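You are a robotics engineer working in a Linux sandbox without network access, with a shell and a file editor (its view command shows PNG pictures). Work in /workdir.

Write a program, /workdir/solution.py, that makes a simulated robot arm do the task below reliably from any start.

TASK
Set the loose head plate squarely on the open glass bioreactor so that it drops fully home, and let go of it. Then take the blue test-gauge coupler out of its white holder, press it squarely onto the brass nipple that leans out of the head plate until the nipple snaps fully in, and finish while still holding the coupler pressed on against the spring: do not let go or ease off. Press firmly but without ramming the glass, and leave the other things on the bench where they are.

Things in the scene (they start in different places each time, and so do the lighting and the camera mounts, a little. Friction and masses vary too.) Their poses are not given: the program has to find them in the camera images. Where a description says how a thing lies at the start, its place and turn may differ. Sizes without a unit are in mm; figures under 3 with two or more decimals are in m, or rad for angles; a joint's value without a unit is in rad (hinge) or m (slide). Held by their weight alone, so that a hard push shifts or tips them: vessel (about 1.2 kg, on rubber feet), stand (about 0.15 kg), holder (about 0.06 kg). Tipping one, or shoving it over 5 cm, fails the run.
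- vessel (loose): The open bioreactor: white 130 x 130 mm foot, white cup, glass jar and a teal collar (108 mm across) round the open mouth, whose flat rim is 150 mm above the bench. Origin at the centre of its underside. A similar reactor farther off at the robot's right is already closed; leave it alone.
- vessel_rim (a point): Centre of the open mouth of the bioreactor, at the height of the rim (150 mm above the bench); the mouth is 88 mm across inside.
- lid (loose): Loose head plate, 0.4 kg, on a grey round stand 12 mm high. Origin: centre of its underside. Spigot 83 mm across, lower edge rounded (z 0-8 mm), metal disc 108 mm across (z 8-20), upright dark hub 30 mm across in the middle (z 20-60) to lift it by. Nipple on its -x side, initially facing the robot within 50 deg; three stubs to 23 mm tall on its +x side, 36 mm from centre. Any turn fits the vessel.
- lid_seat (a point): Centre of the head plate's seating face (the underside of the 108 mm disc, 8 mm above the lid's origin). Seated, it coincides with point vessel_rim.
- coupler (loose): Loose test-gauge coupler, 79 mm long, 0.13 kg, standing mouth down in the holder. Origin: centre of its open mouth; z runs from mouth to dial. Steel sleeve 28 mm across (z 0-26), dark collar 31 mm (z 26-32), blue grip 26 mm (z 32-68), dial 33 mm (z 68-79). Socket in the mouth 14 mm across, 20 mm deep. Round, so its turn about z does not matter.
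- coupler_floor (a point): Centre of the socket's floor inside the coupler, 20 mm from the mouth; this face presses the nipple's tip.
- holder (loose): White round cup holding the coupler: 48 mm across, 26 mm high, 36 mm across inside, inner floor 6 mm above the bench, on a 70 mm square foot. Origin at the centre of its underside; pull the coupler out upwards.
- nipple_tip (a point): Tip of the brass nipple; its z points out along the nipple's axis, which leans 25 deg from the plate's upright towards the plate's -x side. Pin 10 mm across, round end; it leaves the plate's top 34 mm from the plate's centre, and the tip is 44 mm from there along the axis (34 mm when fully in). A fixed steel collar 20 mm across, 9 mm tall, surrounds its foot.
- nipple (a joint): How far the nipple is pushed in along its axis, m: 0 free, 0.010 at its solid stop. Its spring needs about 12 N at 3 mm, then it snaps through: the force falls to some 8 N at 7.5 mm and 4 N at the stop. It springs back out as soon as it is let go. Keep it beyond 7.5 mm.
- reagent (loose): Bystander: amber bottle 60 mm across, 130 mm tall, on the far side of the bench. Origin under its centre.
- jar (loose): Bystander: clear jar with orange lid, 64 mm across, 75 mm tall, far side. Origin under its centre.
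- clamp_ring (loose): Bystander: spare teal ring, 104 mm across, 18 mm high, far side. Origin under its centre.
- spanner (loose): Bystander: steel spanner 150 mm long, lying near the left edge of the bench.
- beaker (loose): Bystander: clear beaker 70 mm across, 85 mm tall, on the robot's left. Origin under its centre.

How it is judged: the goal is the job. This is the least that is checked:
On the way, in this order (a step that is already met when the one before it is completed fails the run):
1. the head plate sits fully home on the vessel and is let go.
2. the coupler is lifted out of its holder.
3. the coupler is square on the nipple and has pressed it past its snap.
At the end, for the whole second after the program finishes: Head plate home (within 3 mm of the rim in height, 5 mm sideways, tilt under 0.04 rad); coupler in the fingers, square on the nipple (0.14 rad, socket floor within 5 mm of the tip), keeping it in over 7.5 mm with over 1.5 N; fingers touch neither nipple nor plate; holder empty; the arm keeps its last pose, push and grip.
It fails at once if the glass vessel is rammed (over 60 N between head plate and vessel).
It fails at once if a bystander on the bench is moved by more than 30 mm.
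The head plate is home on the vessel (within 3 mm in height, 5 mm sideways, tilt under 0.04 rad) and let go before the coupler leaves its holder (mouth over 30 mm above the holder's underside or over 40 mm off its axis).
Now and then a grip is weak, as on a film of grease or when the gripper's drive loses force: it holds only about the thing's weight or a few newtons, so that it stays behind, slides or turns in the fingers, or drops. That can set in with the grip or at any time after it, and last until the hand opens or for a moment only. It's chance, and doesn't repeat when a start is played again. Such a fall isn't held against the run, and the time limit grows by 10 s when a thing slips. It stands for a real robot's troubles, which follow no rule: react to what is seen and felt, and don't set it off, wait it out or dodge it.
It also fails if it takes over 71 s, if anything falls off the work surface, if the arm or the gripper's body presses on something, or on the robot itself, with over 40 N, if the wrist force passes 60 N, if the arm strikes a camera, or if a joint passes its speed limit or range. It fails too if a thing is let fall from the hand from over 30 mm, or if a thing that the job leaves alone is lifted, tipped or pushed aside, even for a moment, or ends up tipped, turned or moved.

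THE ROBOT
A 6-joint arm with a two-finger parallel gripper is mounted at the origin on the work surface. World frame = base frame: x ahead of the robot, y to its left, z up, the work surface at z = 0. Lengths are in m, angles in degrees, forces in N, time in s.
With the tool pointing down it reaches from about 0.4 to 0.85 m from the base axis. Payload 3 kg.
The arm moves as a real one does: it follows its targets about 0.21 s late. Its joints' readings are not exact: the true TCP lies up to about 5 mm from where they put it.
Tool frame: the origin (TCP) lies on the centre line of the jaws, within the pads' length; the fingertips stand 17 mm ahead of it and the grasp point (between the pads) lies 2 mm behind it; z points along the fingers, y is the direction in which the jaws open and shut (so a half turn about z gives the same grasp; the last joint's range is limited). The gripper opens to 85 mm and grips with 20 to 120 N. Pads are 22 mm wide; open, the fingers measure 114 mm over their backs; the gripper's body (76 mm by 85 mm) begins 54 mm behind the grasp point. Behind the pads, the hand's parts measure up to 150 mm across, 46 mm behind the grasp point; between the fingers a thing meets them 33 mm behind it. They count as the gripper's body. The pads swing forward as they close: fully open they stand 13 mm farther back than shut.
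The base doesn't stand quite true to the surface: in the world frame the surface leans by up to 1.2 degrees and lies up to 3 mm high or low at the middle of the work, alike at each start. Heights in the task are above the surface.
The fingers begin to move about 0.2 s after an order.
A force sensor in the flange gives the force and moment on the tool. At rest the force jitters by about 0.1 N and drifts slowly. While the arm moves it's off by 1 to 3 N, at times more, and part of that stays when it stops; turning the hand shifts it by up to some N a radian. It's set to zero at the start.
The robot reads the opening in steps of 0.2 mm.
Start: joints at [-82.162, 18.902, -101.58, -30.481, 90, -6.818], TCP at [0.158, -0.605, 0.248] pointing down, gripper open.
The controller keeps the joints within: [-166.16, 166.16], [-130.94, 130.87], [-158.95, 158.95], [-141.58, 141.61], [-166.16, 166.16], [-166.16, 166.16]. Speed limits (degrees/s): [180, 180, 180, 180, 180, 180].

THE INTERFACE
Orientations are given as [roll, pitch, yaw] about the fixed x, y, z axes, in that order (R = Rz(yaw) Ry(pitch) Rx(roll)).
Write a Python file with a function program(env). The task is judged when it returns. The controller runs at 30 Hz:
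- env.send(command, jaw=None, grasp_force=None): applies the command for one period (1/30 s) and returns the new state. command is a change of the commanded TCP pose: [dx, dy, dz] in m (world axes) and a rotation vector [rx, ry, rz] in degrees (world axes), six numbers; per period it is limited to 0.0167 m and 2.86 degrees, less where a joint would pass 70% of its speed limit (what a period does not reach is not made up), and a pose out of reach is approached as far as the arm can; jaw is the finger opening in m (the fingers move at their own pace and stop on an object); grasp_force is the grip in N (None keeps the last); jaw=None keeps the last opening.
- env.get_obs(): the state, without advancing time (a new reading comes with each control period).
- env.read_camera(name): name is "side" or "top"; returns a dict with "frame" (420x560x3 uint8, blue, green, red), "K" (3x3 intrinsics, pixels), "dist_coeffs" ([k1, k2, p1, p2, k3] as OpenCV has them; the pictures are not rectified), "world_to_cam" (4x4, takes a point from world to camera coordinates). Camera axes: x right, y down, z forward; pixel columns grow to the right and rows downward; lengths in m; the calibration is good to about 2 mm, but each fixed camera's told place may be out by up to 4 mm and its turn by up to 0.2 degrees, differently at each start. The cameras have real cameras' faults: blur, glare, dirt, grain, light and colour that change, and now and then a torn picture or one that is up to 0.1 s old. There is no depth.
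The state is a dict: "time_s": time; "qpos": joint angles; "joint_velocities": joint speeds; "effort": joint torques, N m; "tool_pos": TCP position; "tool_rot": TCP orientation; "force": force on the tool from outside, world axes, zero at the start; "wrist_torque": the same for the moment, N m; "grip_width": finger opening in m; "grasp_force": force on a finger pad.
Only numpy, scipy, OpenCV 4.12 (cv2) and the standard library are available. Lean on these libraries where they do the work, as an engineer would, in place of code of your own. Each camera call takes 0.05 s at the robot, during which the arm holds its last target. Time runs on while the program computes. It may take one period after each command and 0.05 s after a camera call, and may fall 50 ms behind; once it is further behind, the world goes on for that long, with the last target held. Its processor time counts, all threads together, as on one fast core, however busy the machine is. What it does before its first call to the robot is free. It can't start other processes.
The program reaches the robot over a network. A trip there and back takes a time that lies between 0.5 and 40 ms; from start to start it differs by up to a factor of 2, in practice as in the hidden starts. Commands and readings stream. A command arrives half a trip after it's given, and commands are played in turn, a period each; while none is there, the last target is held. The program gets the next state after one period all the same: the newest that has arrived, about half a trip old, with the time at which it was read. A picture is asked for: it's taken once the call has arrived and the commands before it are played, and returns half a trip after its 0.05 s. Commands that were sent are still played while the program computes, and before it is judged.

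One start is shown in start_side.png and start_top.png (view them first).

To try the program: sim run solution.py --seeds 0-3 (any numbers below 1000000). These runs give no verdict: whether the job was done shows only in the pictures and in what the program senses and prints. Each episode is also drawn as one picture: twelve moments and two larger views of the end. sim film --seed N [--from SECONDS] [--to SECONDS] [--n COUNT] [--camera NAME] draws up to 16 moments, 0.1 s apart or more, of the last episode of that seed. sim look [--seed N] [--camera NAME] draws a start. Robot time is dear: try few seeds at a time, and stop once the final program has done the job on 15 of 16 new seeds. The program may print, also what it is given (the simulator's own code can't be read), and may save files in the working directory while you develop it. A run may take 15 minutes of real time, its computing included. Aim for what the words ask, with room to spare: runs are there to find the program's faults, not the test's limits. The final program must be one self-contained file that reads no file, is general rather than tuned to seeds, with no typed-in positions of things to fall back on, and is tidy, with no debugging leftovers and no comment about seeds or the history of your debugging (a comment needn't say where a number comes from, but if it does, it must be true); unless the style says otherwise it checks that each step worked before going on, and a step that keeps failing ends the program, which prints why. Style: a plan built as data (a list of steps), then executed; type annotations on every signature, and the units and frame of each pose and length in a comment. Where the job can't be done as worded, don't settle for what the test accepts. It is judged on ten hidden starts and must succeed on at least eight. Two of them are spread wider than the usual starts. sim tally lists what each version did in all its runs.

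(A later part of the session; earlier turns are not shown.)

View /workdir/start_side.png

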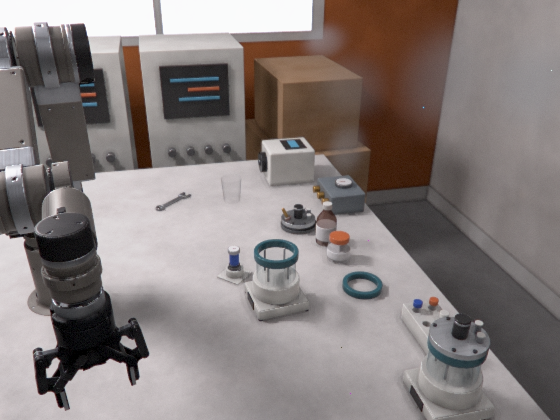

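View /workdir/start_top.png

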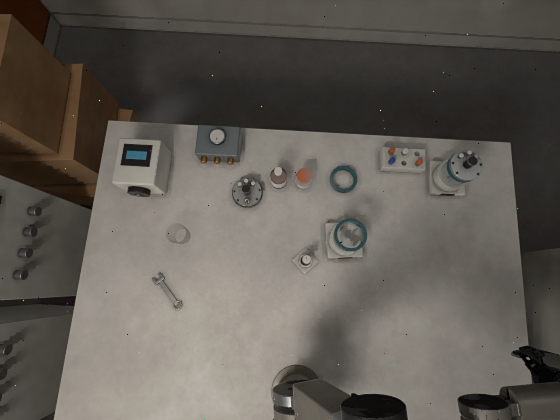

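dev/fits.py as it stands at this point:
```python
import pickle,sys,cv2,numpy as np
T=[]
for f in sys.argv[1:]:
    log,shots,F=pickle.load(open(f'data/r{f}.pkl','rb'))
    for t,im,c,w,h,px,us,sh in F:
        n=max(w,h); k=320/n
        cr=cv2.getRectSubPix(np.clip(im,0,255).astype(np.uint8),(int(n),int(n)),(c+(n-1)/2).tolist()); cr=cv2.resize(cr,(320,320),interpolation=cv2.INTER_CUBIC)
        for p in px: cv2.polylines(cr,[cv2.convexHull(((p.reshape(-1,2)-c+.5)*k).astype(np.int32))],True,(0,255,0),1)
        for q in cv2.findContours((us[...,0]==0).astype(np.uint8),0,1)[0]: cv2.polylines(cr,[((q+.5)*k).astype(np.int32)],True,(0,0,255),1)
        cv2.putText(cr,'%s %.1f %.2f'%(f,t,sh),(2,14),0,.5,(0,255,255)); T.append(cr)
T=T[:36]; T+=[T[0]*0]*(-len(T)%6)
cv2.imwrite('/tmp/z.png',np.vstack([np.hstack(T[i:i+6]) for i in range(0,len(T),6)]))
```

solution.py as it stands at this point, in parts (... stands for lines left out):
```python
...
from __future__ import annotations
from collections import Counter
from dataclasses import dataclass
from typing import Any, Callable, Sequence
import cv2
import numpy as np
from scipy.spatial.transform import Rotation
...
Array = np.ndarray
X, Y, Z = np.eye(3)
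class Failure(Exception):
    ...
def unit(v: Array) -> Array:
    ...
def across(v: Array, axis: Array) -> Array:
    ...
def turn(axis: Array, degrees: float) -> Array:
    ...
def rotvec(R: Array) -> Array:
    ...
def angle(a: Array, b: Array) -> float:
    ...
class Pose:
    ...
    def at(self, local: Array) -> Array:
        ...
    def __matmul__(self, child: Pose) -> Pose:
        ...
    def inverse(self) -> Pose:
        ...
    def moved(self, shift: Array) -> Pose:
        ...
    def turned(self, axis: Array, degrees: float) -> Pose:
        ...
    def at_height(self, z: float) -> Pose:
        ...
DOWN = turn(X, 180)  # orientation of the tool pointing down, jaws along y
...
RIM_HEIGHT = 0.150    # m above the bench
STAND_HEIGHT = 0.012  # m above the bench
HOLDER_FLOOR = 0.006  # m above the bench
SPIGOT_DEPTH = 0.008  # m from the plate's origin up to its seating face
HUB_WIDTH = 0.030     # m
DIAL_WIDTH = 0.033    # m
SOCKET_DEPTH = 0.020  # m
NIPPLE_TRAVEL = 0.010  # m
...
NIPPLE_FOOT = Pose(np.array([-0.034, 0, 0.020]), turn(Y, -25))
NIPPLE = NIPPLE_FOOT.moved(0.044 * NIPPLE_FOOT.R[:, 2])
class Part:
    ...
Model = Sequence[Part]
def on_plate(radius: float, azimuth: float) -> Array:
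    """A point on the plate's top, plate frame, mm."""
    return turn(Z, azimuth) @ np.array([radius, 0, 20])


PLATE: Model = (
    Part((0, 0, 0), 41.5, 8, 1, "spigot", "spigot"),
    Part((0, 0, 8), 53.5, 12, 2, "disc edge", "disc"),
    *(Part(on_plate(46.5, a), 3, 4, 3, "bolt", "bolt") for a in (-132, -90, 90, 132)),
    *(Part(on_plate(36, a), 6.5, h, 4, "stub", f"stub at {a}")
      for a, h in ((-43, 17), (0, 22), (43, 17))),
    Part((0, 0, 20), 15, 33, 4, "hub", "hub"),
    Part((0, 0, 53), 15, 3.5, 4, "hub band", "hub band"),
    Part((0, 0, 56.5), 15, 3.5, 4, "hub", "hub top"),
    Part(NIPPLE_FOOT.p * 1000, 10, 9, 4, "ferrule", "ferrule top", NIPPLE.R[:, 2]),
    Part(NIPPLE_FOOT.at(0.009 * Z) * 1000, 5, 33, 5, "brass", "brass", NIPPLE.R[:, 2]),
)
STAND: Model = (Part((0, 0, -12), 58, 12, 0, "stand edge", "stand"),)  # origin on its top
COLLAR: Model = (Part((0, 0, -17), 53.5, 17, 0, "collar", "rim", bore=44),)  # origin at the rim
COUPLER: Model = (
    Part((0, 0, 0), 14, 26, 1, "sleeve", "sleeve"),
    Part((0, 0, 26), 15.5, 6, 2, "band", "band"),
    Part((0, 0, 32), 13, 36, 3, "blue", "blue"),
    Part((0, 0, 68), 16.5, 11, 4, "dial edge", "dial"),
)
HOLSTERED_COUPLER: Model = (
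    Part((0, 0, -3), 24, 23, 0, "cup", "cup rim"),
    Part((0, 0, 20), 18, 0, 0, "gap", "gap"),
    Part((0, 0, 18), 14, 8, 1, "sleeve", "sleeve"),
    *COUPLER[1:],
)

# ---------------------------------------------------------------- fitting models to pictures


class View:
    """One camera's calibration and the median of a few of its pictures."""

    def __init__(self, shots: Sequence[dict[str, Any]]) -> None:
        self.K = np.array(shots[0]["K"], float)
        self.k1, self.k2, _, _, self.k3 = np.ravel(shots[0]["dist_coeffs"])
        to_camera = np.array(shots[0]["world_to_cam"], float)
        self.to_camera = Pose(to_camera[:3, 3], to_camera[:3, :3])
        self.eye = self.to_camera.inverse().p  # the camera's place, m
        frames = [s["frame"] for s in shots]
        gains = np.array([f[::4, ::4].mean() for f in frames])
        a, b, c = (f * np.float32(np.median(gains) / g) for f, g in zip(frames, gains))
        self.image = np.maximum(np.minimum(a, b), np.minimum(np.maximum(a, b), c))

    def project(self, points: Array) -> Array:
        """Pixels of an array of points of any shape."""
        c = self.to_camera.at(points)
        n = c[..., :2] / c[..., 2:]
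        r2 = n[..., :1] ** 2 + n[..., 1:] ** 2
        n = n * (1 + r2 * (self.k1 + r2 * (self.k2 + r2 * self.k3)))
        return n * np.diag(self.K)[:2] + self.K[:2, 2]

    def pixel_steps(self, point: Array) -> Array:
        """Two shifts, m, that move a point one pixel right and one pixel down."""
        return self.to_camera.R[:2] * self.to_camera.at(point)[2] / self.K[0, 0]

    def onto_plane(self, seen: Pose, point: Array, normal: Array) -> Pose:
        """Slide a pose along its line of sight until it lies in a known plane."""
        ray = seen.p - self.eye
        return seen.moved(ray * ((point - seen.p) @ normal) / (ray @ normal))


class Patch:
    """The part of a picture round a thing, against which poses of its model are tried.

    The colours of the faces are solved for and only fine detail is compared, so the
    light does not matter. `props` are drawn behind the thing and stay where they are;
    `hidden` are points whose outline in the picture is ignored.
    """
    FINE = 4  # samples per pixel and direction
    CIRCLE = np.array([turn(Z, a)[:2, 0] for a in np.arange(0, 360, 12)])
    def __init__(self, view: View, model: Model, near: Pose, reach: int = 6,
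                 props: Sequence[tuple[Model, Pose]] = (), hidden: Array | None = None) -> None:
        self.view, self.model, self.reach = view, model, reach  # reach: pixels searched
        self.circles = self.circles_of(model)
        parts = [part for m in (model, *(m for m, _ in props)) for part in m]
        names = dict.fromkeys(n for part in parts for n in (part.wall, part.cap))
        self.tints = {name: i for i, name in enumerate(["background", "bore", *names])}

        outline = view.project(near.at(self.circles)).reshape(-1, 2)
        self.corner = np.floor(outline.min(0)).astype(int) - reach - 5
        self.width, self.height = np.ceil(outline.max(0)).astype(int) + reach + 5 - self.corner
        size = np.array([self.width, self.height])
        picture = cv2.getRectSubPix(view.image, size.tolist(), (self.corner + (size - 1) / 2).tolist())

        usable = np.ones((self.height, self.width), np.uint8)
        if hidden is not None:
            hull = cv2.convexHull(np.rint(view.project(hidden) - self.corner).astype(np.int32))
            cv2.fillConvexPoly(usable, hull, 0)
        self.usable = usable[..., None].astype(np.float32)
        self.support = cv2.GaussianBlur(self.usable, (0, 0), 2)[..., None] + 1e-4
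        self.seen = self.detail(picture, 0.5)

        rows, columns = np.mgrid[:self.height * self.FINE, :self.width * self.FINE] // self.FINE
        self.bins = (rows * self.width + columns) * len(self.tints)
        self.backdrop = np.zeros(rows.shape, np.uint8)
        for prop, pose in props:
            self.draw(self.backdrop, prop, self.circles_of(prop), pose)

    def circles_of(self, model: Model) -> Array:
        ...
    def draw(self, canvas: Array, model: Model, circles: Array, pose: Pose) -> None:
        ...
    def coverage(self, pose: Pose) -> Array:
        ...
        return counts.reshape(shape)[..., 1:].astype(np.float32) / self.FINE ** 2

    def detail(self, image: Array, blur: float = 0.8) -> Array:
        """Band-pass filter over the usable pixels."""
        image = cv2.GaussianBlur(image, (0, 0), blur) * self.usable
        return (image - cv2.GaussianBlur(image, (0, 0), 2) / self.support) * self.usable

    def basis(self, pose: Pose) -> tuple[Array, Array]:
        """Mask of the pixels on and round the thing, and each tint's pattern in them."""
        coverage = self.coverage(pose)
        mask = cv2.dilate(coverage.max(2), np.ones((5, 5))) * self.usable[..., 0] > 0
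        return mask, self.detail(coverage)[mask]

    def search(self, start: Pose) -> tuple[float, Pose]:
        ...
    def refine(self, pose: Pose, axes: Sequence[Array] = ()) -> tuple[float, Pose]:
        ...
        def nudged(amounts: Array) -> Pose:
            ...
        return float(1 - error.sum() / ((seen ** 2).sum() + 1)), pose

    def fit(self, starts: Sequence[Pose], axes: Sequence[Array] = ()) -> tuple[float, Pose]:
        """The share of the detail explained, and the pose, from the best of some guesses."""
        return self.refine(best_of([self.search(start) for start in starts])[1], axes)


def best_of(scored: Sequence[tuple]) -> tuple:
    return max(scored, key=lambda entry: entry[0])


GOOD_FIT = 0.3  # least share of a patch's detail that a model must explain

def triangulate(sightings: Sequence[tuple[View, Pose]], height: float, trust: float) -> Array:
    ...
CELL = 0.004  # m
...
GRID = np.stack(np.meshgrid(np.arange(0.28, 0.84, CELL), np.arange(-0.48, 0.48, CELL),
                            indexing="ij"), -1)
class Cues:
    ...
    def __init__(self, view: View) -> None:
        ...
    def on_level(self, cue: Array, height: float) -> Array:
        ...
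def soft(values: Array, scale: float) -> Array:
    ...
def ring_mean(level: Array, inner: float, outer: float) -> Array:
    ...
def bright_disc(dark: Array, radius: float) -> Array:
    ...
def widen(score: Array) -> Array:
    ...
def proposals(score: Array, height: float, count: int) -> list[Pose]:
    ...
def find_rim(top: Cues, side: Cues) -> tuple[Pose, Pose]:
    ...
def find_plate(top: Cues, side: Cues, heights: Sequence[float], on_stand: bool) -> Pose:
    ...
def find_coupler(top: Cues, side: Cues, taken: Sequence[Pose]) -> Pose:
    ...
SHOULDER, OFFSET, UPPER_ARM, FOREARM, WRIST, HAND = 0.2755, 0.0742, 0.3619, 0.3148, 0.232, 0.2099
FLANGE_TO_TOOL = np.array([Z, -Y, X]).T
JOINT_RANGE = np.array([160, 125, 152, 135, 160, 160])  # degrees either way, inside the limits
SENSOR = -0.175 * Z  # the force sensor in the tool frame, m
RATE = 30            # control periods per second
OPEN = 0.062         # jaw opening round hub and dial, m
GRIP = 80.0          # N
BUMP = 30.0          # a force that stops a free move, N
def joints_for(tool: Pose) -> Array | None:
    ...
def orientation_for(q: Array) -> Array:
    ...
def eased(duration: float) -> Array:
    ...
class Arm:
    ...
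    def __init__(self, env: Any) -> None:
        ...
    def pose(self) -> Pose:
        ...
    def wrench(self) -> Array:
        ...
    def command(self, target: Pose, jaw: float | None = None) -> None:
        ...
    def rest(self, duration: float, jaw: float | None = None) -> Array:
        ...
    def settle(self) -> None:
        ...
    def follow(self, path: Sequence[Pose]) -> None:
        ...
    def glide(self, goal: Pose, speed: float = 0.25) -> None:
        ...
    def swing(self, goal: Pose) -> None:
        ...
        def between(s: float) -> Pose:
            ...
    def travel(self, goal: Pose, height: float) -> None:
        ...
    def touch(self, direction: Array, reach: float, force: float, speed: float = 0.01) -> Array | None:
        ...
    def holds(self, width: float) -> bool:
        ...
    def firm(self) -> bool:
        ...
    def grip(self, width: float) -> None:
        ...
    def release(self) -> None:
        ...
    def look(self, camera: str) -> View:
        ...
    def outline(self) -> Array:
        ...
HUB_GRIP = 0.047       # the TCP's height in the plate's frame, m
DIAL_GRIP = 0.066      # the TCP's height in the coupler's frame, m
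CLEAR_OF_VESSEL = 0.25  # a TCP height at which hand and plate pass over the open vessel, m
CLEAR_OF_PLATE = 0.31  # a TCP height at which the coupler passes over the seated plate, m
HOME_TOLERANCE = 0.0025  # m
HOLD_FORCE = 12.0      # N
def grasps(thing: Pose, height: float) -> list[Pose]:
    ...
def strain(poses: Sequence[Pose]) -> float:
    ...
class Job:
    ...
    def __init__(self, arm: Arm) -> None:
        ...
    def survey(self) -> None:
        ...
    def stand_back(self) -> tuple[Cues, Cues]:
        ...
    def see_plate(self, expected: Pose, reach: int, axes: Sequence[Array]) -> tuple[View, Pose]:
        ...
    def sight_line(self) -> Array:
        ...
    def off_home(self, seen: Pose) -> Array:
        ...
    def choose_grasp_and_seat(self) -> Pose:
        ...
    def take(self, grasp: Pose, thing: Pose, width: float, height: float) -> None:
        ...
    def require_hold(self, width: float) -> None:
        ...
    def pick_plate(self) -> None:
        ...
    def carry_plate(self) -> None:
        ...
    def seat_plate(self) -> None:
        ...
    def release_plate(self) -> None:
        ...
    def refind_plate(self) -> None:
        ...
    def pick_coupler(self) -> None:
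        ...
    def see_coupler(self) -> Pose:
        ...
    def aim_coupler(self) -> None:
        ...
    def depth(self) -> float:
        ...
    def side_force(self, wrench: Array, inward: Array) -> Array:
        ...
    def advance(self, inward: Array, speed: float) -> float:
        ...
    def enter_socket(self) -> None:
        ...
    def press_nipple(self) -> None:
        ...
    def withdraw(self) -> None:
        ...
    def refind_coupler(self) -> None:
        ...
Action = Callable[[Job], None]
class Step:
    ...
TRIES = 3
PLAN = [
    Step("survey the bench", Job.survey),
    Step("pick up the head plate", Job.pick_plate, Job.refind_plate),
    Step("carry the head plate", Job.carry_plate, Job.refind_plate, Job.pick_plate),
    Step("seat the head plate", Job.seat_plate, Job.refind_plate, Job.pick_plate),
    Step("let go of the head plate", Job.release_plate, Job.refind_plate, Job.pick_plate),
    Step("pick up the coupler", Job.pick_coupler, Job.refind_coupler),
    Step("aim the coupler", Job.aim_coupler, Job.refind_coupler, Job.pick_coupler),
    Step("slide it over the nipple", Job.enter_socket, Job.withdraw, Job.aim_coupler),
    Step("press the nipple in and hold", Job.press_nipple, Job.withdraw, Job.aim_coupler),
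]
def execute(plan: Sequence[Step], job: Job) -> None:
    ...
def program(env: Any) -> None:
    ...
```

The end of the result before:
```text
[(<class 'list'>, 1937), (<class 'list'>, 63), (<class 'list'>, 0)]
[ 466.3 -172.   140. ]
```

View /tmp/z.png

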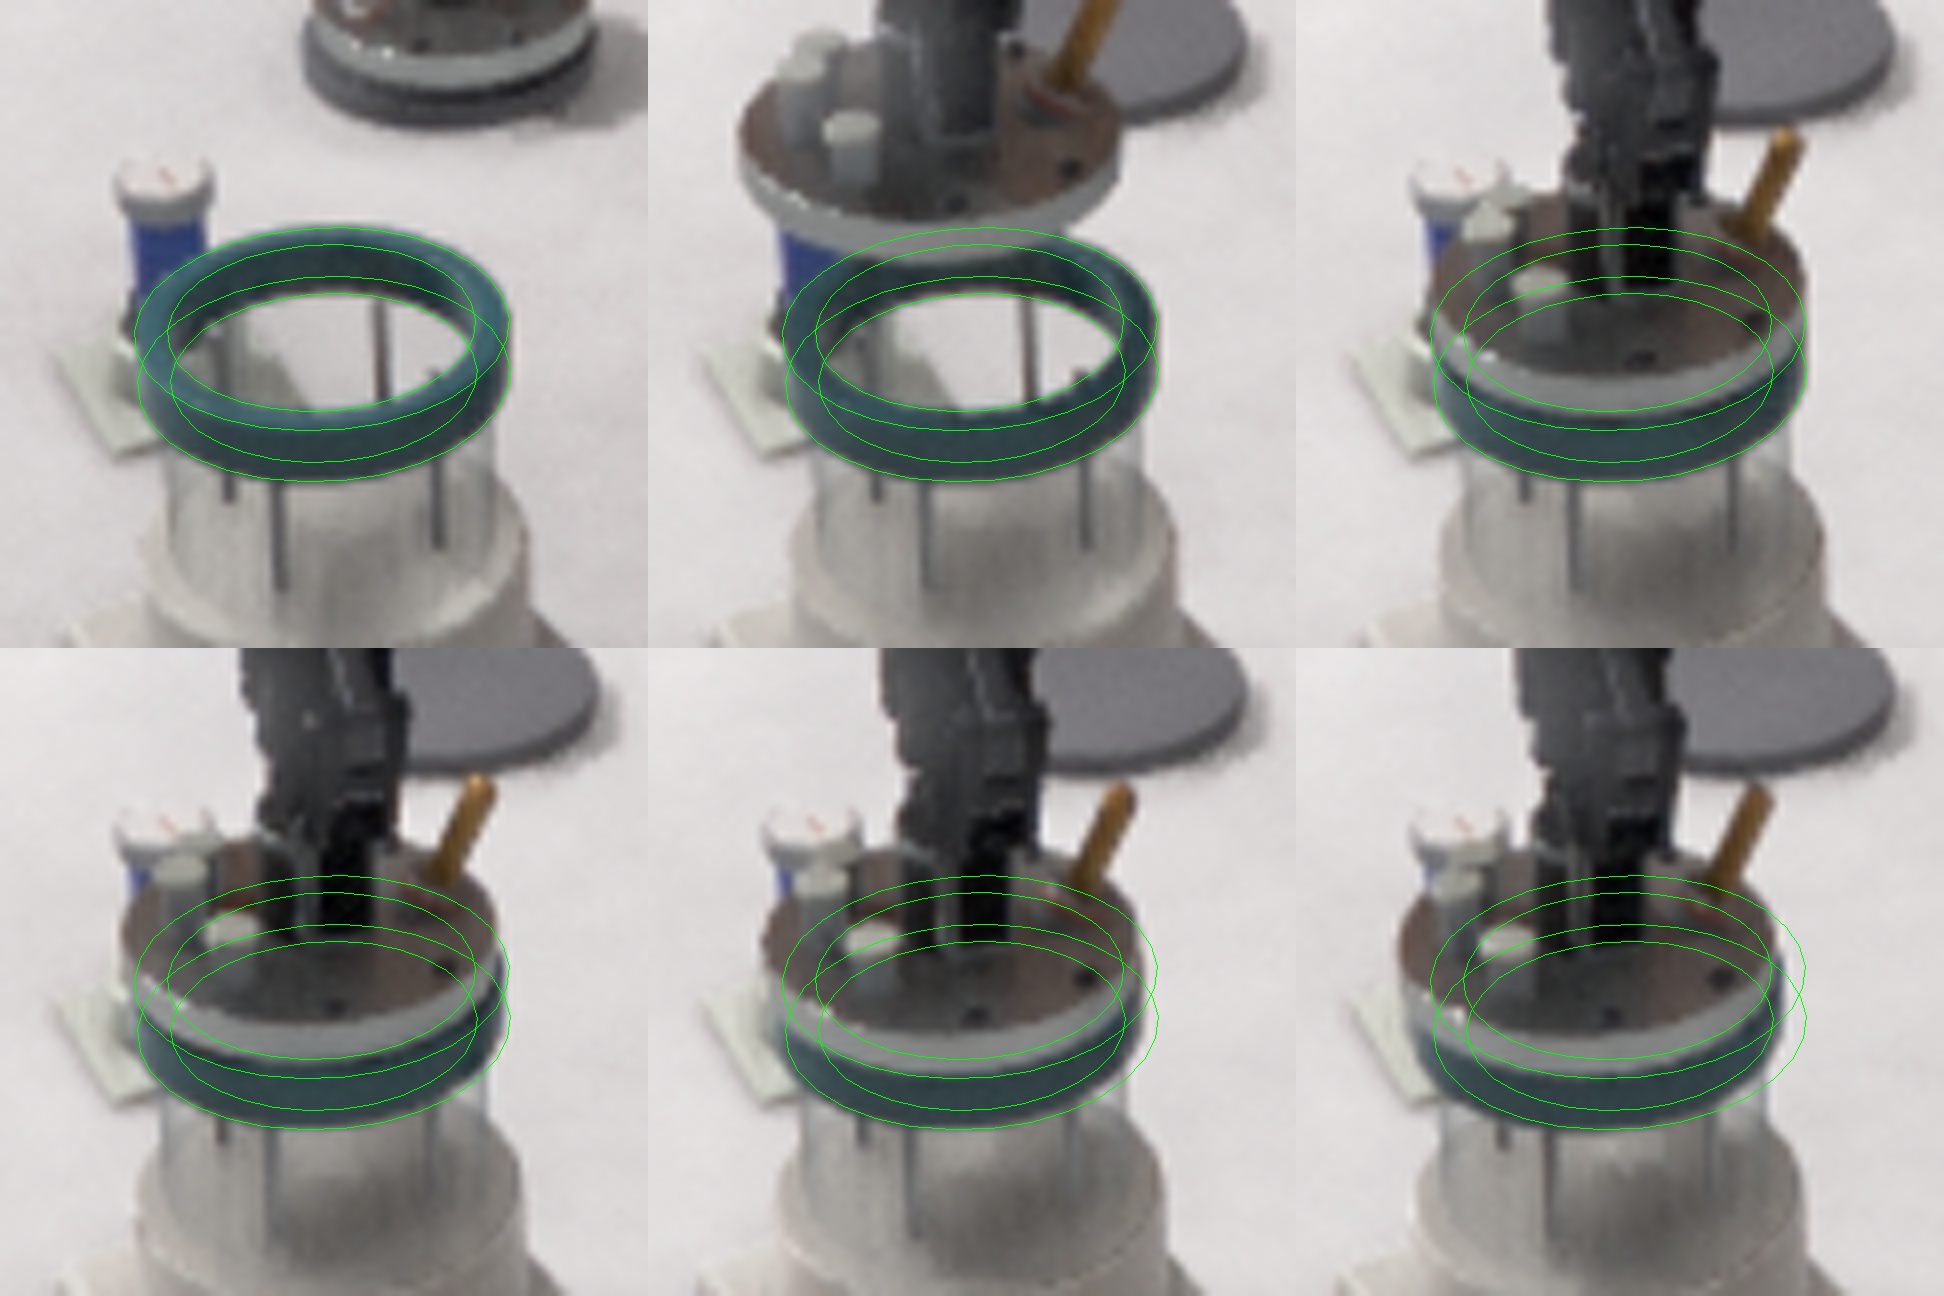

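```bash
cd /workdir; python3 - <<'E'
s=open('solution.py').read()
def rep(a,b,n=1):
    global s
    assert s.count(a)>=1,a
    s=s.replace(a,b)
rep('''    `hidden` are points whose outline in the picture is ignored.
''','''    `hidden` are points whose outline in the picture is ignored; `empty` is an earlier
    view without the thing, which takes the clutter behind it out of the comparison.
''')
rep('''props: Sequence[tuple[Model, Pose]] = (), hidden: Array | None = None) -> None:''','''props: Sequence[tuple[Model, Pose]] = (), hidden: Array | None = None,
                 empty: View | None = None) -> None:''')
rep('''        picture = cv2.getRectSubPix(view.image, size.tolist(), (self.corner + (size - 1) / 2).tolist())
''','''        window = size.tolist(), (self.corner + (size - 1) / 2).tolist()
        picture = cv2.getRectSubPix(view.image, *window)
''')
rep('''        self.seen = self.detail(picture, 0.5)
''','''        self.behind = np.zeros_like(picture)
        if empty is not None:
            behind = cv2.getRectSubPix(empty.image, *window)
            self.behind = behind * np.median(((picture + 1) / (behind + 1))[usable > 0], axis=0)
        self.seen = self.detail(picture - self.behind, 0.5)
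''')
a=s.index('    def basis('); b=s.index('def best_of(')
s=s[:a]+'''    def basis(self, coverage: Array) -> tuple[Array, Array]:
        """Mask of the pixels on and round the thing, and each tint's pattern in them."""
        mask = cv2.dilate(coverage.max(2), np.ones((5, 5))) * self.usable[..., 0] > 0
        return mask, self.detail(coverage)[mask]

    def covered(self, coverage: Array) -> Array:
        """What the thing hides of the empty scene."""
        return coverage.sum(2, keepdims=True) * self.behind

    def search(self, start: Pose) -> tuple[float, Pose]:
        """The best whole-pixel shift of a pose, and the share of the detail it explains."""
        mask, basis = self.basis(self.coverage(start))
        gram = basis.T @ basis + 0.05 * np.eye(basis.shape[1], dtype=np.float32)
        orthonormal = np.linalg.inv(np.linalg.cholesky(gram)) @ basis.T
        shifts = np.mgrid[-self.reach:self.reach + 1, -self.reach:self.reach + 1].reshape(2, -1)
        index = np.flatnonzero(mask)[:, None] + shifts[1] * self.width + shifts[0]
        seen = self.seen.reshape(-1, 3).take(index, axis=0, mode="clip").reshape(len(index), -1)
        explained = ((orthonormal @ seen) ** 2).sum(0).reshape(-1, 3).sum(1)
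        share = explained / ((seen ** 2).sum(0).reshape(-1, 3).sum(1) + 1)
        best = shifts[:, share.argmax()]
        return float(share.max()), start.moved(best @ self.view.pixel_steps(start.p))

    def refine(self, pose: Pose, axes: Sequence[Array] = ()) -> tuple[float, Pose]:
        """Robust Gauss-Newton fit: shifts in the picture's plane and turns about `axes`."""
        steps = self.view.pixel_steps(pose.p) / 2

        def nudged(amounts: Array) -> Pose:
            """The pose shifted by half pixels and turned by steps of 2 degrees."""
            result = pose.moved(amounts[:2] @ steps)
            for axis, amount in zip(axes, amounts[2:]):
                result = result.turned(axis, 2 * amount)
            return result

        for _ in range(8):
            coverage = self.coverage(pose)
            mask, basis = self.basis(coverage)
            seen = (self.seen + self.detail(self.covered(coverage)))[mask]
            weights = np.ones((len(seen), 1), np.float32)
            for _ in range(2):
                weighted = (basis * weights).T
                solver = np.linalg.inv(weighted @ basis + 0.02 * np.eye(len(weighted))) @ weighted
                colours = (solver @ seen).astype(np.float32)
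                misfit = seen - basis @ colours
                error = (misfit ** 2).sum(1, keepdims=True)
                weights = 1 / (1 + error / (8 * np.median(error) + 1))
            columns = []
            for probe in np.eye(2 + len(axes)):
                change = self.coverage(nudged(probe)) - self.coverage(nudged(-probe))
                slope = self.detail(change @ colours - self.covered(change))[mask] / 2
                columns.append(((slope - basis @ (solver @ slope)) * weights ** 0.5).ravel())
            step = np.linalg.lstsq(np.transpose(columns), (misfit * weights ** 0.5).ravel())[0]
            pose = nudged(np.clip(step, -3, 3))
            if np.abs(step).max() < 0.08:
                break
        return float(1 - error.sum() / ((self.seen[mask] ** 2).sum() + 1)), pose

    def fit(self, starts: Sequence[Pose], axes: Sequence[Array] = ()) -> tuple[float, Pose]:
        """The share of the detail explained, and the pose, from the best of some guesses."""
        return self.refine(best_of([self.search(start) for start in starts])[1], axes)


'''+s[b:]
open('solution.py','w').write(s)
E
cat > dev/t8.py <<'E'
import sys; sys.path.insert(0,'.')
from solution import *
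import pickle
np.set_printoptions(precision=1,suppress=True,linewidth=200)
def cases():
  for f in ('old/r0','old/r2','old/r3','data/e1'):
    log,shots=pickle.load(open(f+'.pkl','rb'))[:2]
    V=[(shots[i][0],shots[i][1],View([s[2] for s in shots[i:i+3]])) for i in range(0,len(shots),3)]
    for n,o,v in V[2:]:
        R=Rotation.from_euler('xyz',o['tool_rot'],degrees=True).as_matrix()
        if n=='side' and 15<angle(R[:,2],-Z) and (f!='data/e1' or o['time_s']<40): yield f,o,v,V[1][2]
if __name__=='__main__':
  T=[]
  for f,o,v,e in cases():
    class E:
        def get_obs(s): return o
    a=Arm(E()); tool=a.pose
    ex=tool@Pose((.066 if 'old' in f else .055)*Z,DOWN)
    P=Patch(v,COUPLER,ex,8,hidden=a.outline(),empty=e); jaws=tool.R[:,1]
    s0,q=P.search(ex); s1,q1=P.refine(q); s2,q2=P.refine(q1,[jaws])
    print(f,'%.1f  %.2f %.2f %.2f'%(o['time_s'],s0,s1,s2),*[tool.inverse().at(v.onto_plane(x,tool.p,jaws).p)*1e3 for x in (q,q1,q2)],'%.1f'%(rotvec(q2.R@ex.R.T)@jaws))
    n=max(P.width,P.height); k=320/n; c=P.corner; col=[]
    for im in (v.image,128+(v.image-e.image)):
        cr=cv2.resize(cv2.getRectSubPix(np.clip(im,0,255).astype(np.uint8),(int(n),int(n)),(c+(n-1)/2).tolist()),(320,320),interpolation=cv2.INTER_CUBIC); col.append(cr)
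    for p in v.project(q2.at(P.circles[:,:2])): cv2.polylines(col[1],[cv2.convexHull(((p.reshape(-1,2)-c+.5)*k).astype(np.int32))],True,(0,255,0),1)
    T.append(np.vstack(col))
  T+=[T[0]*0]*(-len(T)%6)
  cv2.imwrite('/tmp/z.png',np.vstack([np.hstack(T[i:i+6]) for i in range(0,len(T),6)]))
E
python3 dev/t8.py
```

View /tmp/z.png

```text
old/r0 27.8  0.59 0.76 0.78 [-2.1  0.  91.3] [-3.  0. 92.] [ 0.3  0.  92.4] 3.5
old/r0 48.4  0.60 0.76 0.77 [-2.1  0.  91.3] [-3.4  0.  92.4] [-1.5  0.  92.8] 2.2
old/r0 69.2  0.58 0.77 0.78 [-2.1  0.  91.3] [-3.4 -0.  92.2] [-0.8 -0.  92.7] 2.8
old/r2 24.1  0.19 -0.59 0.62 [21.8  0.  66.4] [13.6  0.  67.4] [-0.2 -0.  68.1] 1.5
old/r2 24.9  0.20 0.78 0.86 [-0.4  0.  83.6] [-0.8  0.  74.1] [-0.7  0.  68.6] 1.6
old/r2 26.0  0.29 0.59 0.59 [-5.1  0.  89. ] [-3.4  0.  93.2] [-3.6  0.  93.8] -0.4
old/r2 27.1  0.46 0.80 0.82 [-1.8  0.  69.8] [-1.1  0.  69.9] [-1.8 -0.  69.8] -1.5
old/r3 23.9  0.35 0.72 0.73 [-0.   0.  92.1] [-4.1  0.  93.1] [-6.7  0.  93.9] -2.9
old/r3 24.8  0.28 0.56 0.66 [-3.   0.  93.4] [-4.9  0.  92. ] [-12.8   0.   91.8] -8.0
old/r3 47.1  0.26 0.63 0.63 [ 0.7  0.  92.1] [-1.8  0.  95.6] [-1.9  0.  95.6] 0.0
old/r3 47.8  0.23 0.71 0.71 [-2.5  0.  71.3] [-2.1  0.  71.4] [-2.7  0.  71.3] -1.6
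old/r3 48.8  0.39 0.63 0.68 [-0.3  0.  93.3] [-5.1  0.  94.6] [ 0.   0.  95.3] 4.9
old/r3 49.7  0.45 0.77 0.77 [-4.7  0.  77.8] [-5.1  0.  77.5] [-5.1 -0.  77.4] 0.4
data/e1 39.2  0.20 0.69 0.77 [-5.2  0.  59.1] [ 4.4  0.  62.2] [ 3.6  0.  62.5] -2.3
```

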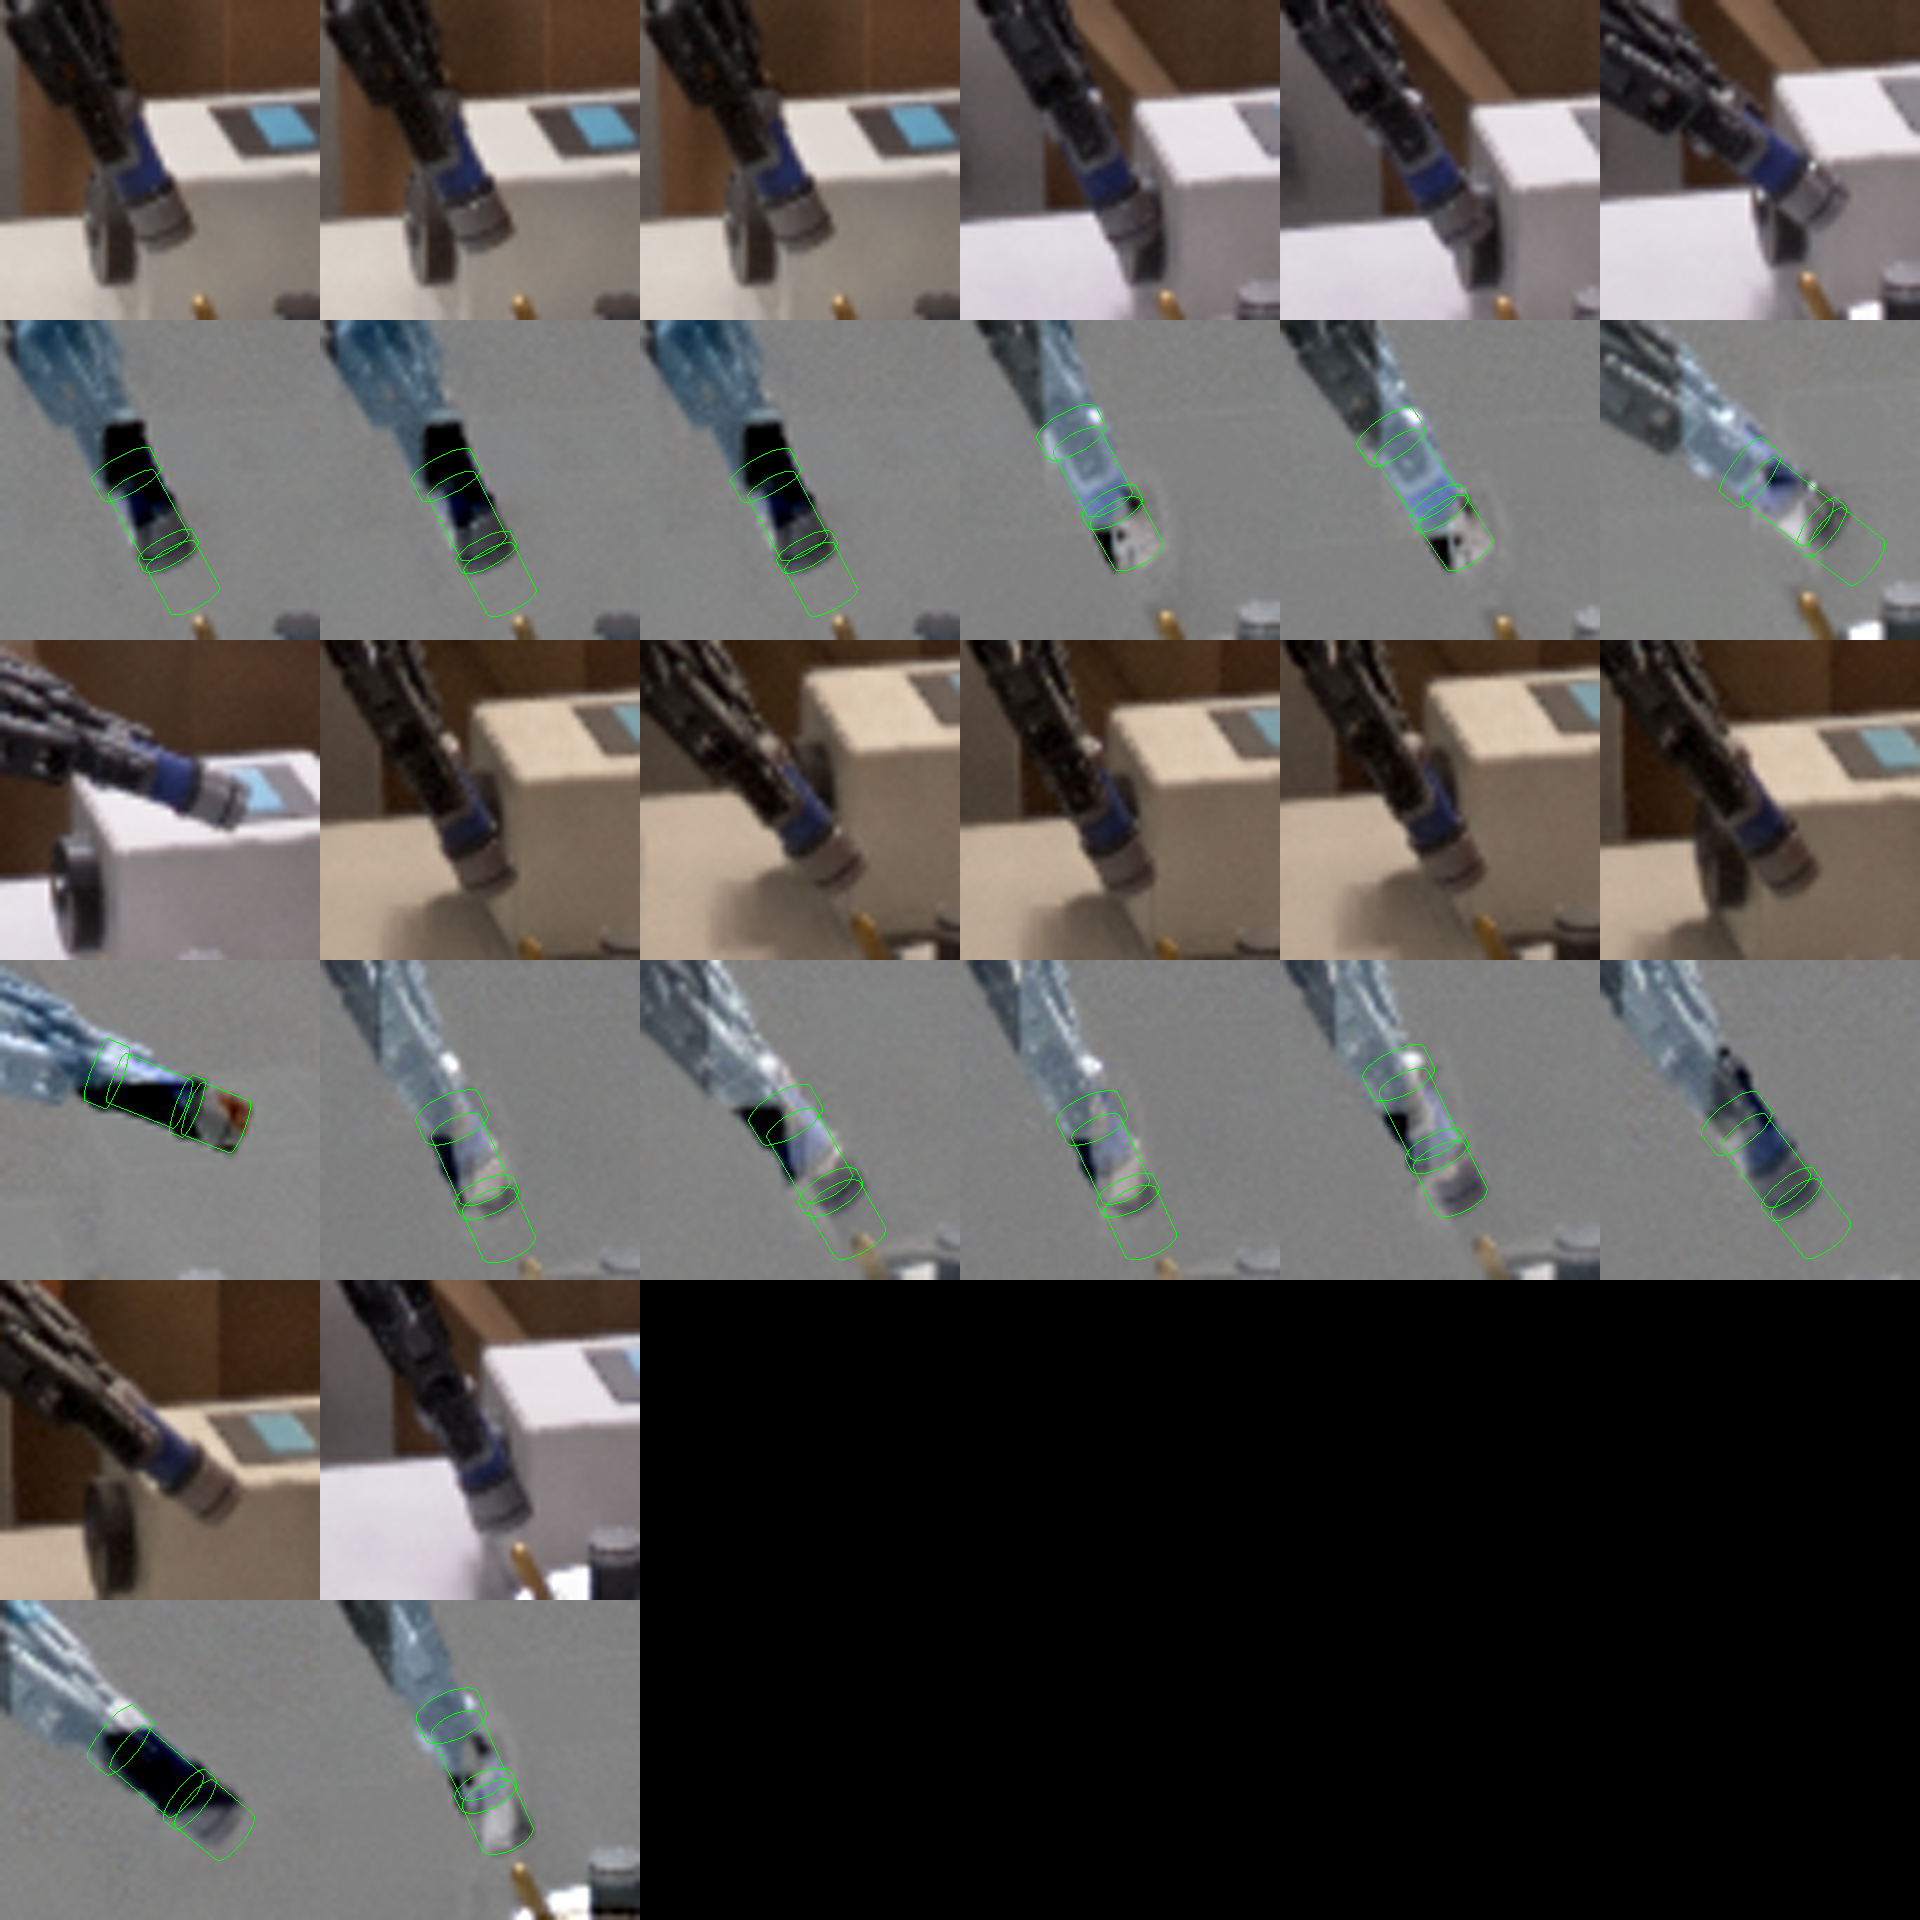

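```bash
cd /workdir; python3 - <<'E'
s=open('solution.py').read()
def rep(a,b,n=1):
    global s
    assert s.count(a)>=1,a
    s=s.replace(a,b)
rep("        picture = cv2.getRectSubPix(view.image, *window)\n","        self.picture = picture = cv2.getRectSubPix(view.image, *window)\n")
rep('''    def refine(self''','''    def search_silhouette(self, start: Pose) -> tuple[float, Pose]:
        """The whole-pixel shift that best covers what has changed, and the blue with blue."""
        changed = soft(np.linalg.norm(self.picture - self.behind, axis=2) - 6, 15) - 0.5
        b, g, r = cv2.split(np.log(self.picture + 8))
        blue = b - np.maximum(g, r)
        blue = soft(blue - np.median(blue), 0.3) - 0.25
        coverage = self.coverage(start)
        template = np.dstack([coverage.sum(2), 2 * coverage[..., self.tints["blue"] - 1]])
        cues = np.dstack([changed, blue]) * self.usable
        n = self.reach
        scores = cv2.matchTemplate(np.pad(cues, ((n, n), (n, n), (0, 0))), template, cv2.TM_CCORR)
        _, score, _, place = cv2.minMaxLoc(scores)
        return score, start.moved((np.array(place) - n) @ self.view.pixel_steps(start.p))

    def refine(self''')
open('solution.py','w').write(s)
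s=open('dev/t8.py').read()
s=s.replace("Patch(v,COUPLER,ex,8,","Patch(v,COUPLER,ex,14,").replace("s0,q=P.search(ex);","sw=[P.search_silhouette(ex.turned(jaws,d)) for d in (0,-10,10,-20,20)]; print([round(x[0]) for x in sw],end=' '); s0,q=sw[0];")
open('dev/t8.py','w').write(s)
E
python3 dev/t8.py
```

View /tmp/z.png

```text
[128, 121, 122, 104, 111] old/r0 27.8  128.43 0.88 0.87 [-2.5  0.  71.5] [-3.3  0.  67.9] [-2.5  0.  67.8] 1.6
[129, 121, 122, 104, 110] old/r0 48.4  128.61 0.86 0.86 [-2.5  0.  71.5] [-3.7  0.  67.8] [-2.8  0.  67.9] 1.7
[129, 122, 122, 104, 110] old/r0 69.2  128.85 0.87 0.87 [-2.5 -0.  71.5] [-3.7 -0.  68.1] [-2.8 -0.  68.1] 1.7
[105, 97, 104, 72, 95] old/r2 24.1  105.08 0.83 0.83 [-1.4  0.  75.6] [-0.9  0.  68.3] [-0.8  0.  68.3] 0.6
[124, 118, 117, 93, 102] old/r2 24.9  124.38 0.86 0.86 [-2.2  0.  75.4] [-1.  -0.  68.5] [-0.8  0.  68.6] 1.3
[132, 135, 123, 125, 110] old/r2 26.0  131.95 0.68 0.68 [-1.1  0.  74.4] [-2.8  0.  69.4] [-2.2  0.  69.6] 2.0
[161, 159, 152, 144, 138] old/r2 27.1  160.88 0.81 0.82 [-2.5 -0.  76.4] [-1. -0. 70.] [-1.8  0.  69.8] -1.5
[113, 111, 104, 87, 84] old/r3 23.9  112.51 0.84 0.86 [-3.7  0.  74. ] [-3.6  0.  70.4] [-5.4  0.  69.9] -4.4
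[118, 120, 108, 110, 87] old/r3 24.8  118.24 0.73 0.73 [-5.2  0.  73.1] [-5.1 -0.  69.5] [-7.1  0.  69.3] -3.7
[119, 111, 114, 86, 94] old/r3 47.1  119.16 0.84 0.84 [-1.   0.  75.2] [-1.5  0.  71.9] [-1.2  0.  71.9] 0.6
[120, 116, 111, 94, 89] old/r3 47.8  119.84 0.71 0.69 [-1.4  0.  75.2] [-1.9  0.  71.5] [-3.  -0.  71.2] -2.2
[150, 136, 145, 108, 120] old/r3 48.8  150.12 0.77 0.78 [-2.1  0.  74.9] [-4.4  0.  71.1] [-3.6  0.  71.2] 1.7
[159, 149, 157, 129, 136] old/r3 49.7  158.95 0.79 0.79 [-4.4  0.  73.9] [-5.6  0.  70.5] [-4.7  0.  70.5] 2.5
[54, 45, 53, 27, 43] data/e1 39.2  54.07 0.77 0.77 [ 3.7  0.  67.8] [ 4.7  0.  62.5] [ 3.6  0.  62.5] -2.3
```

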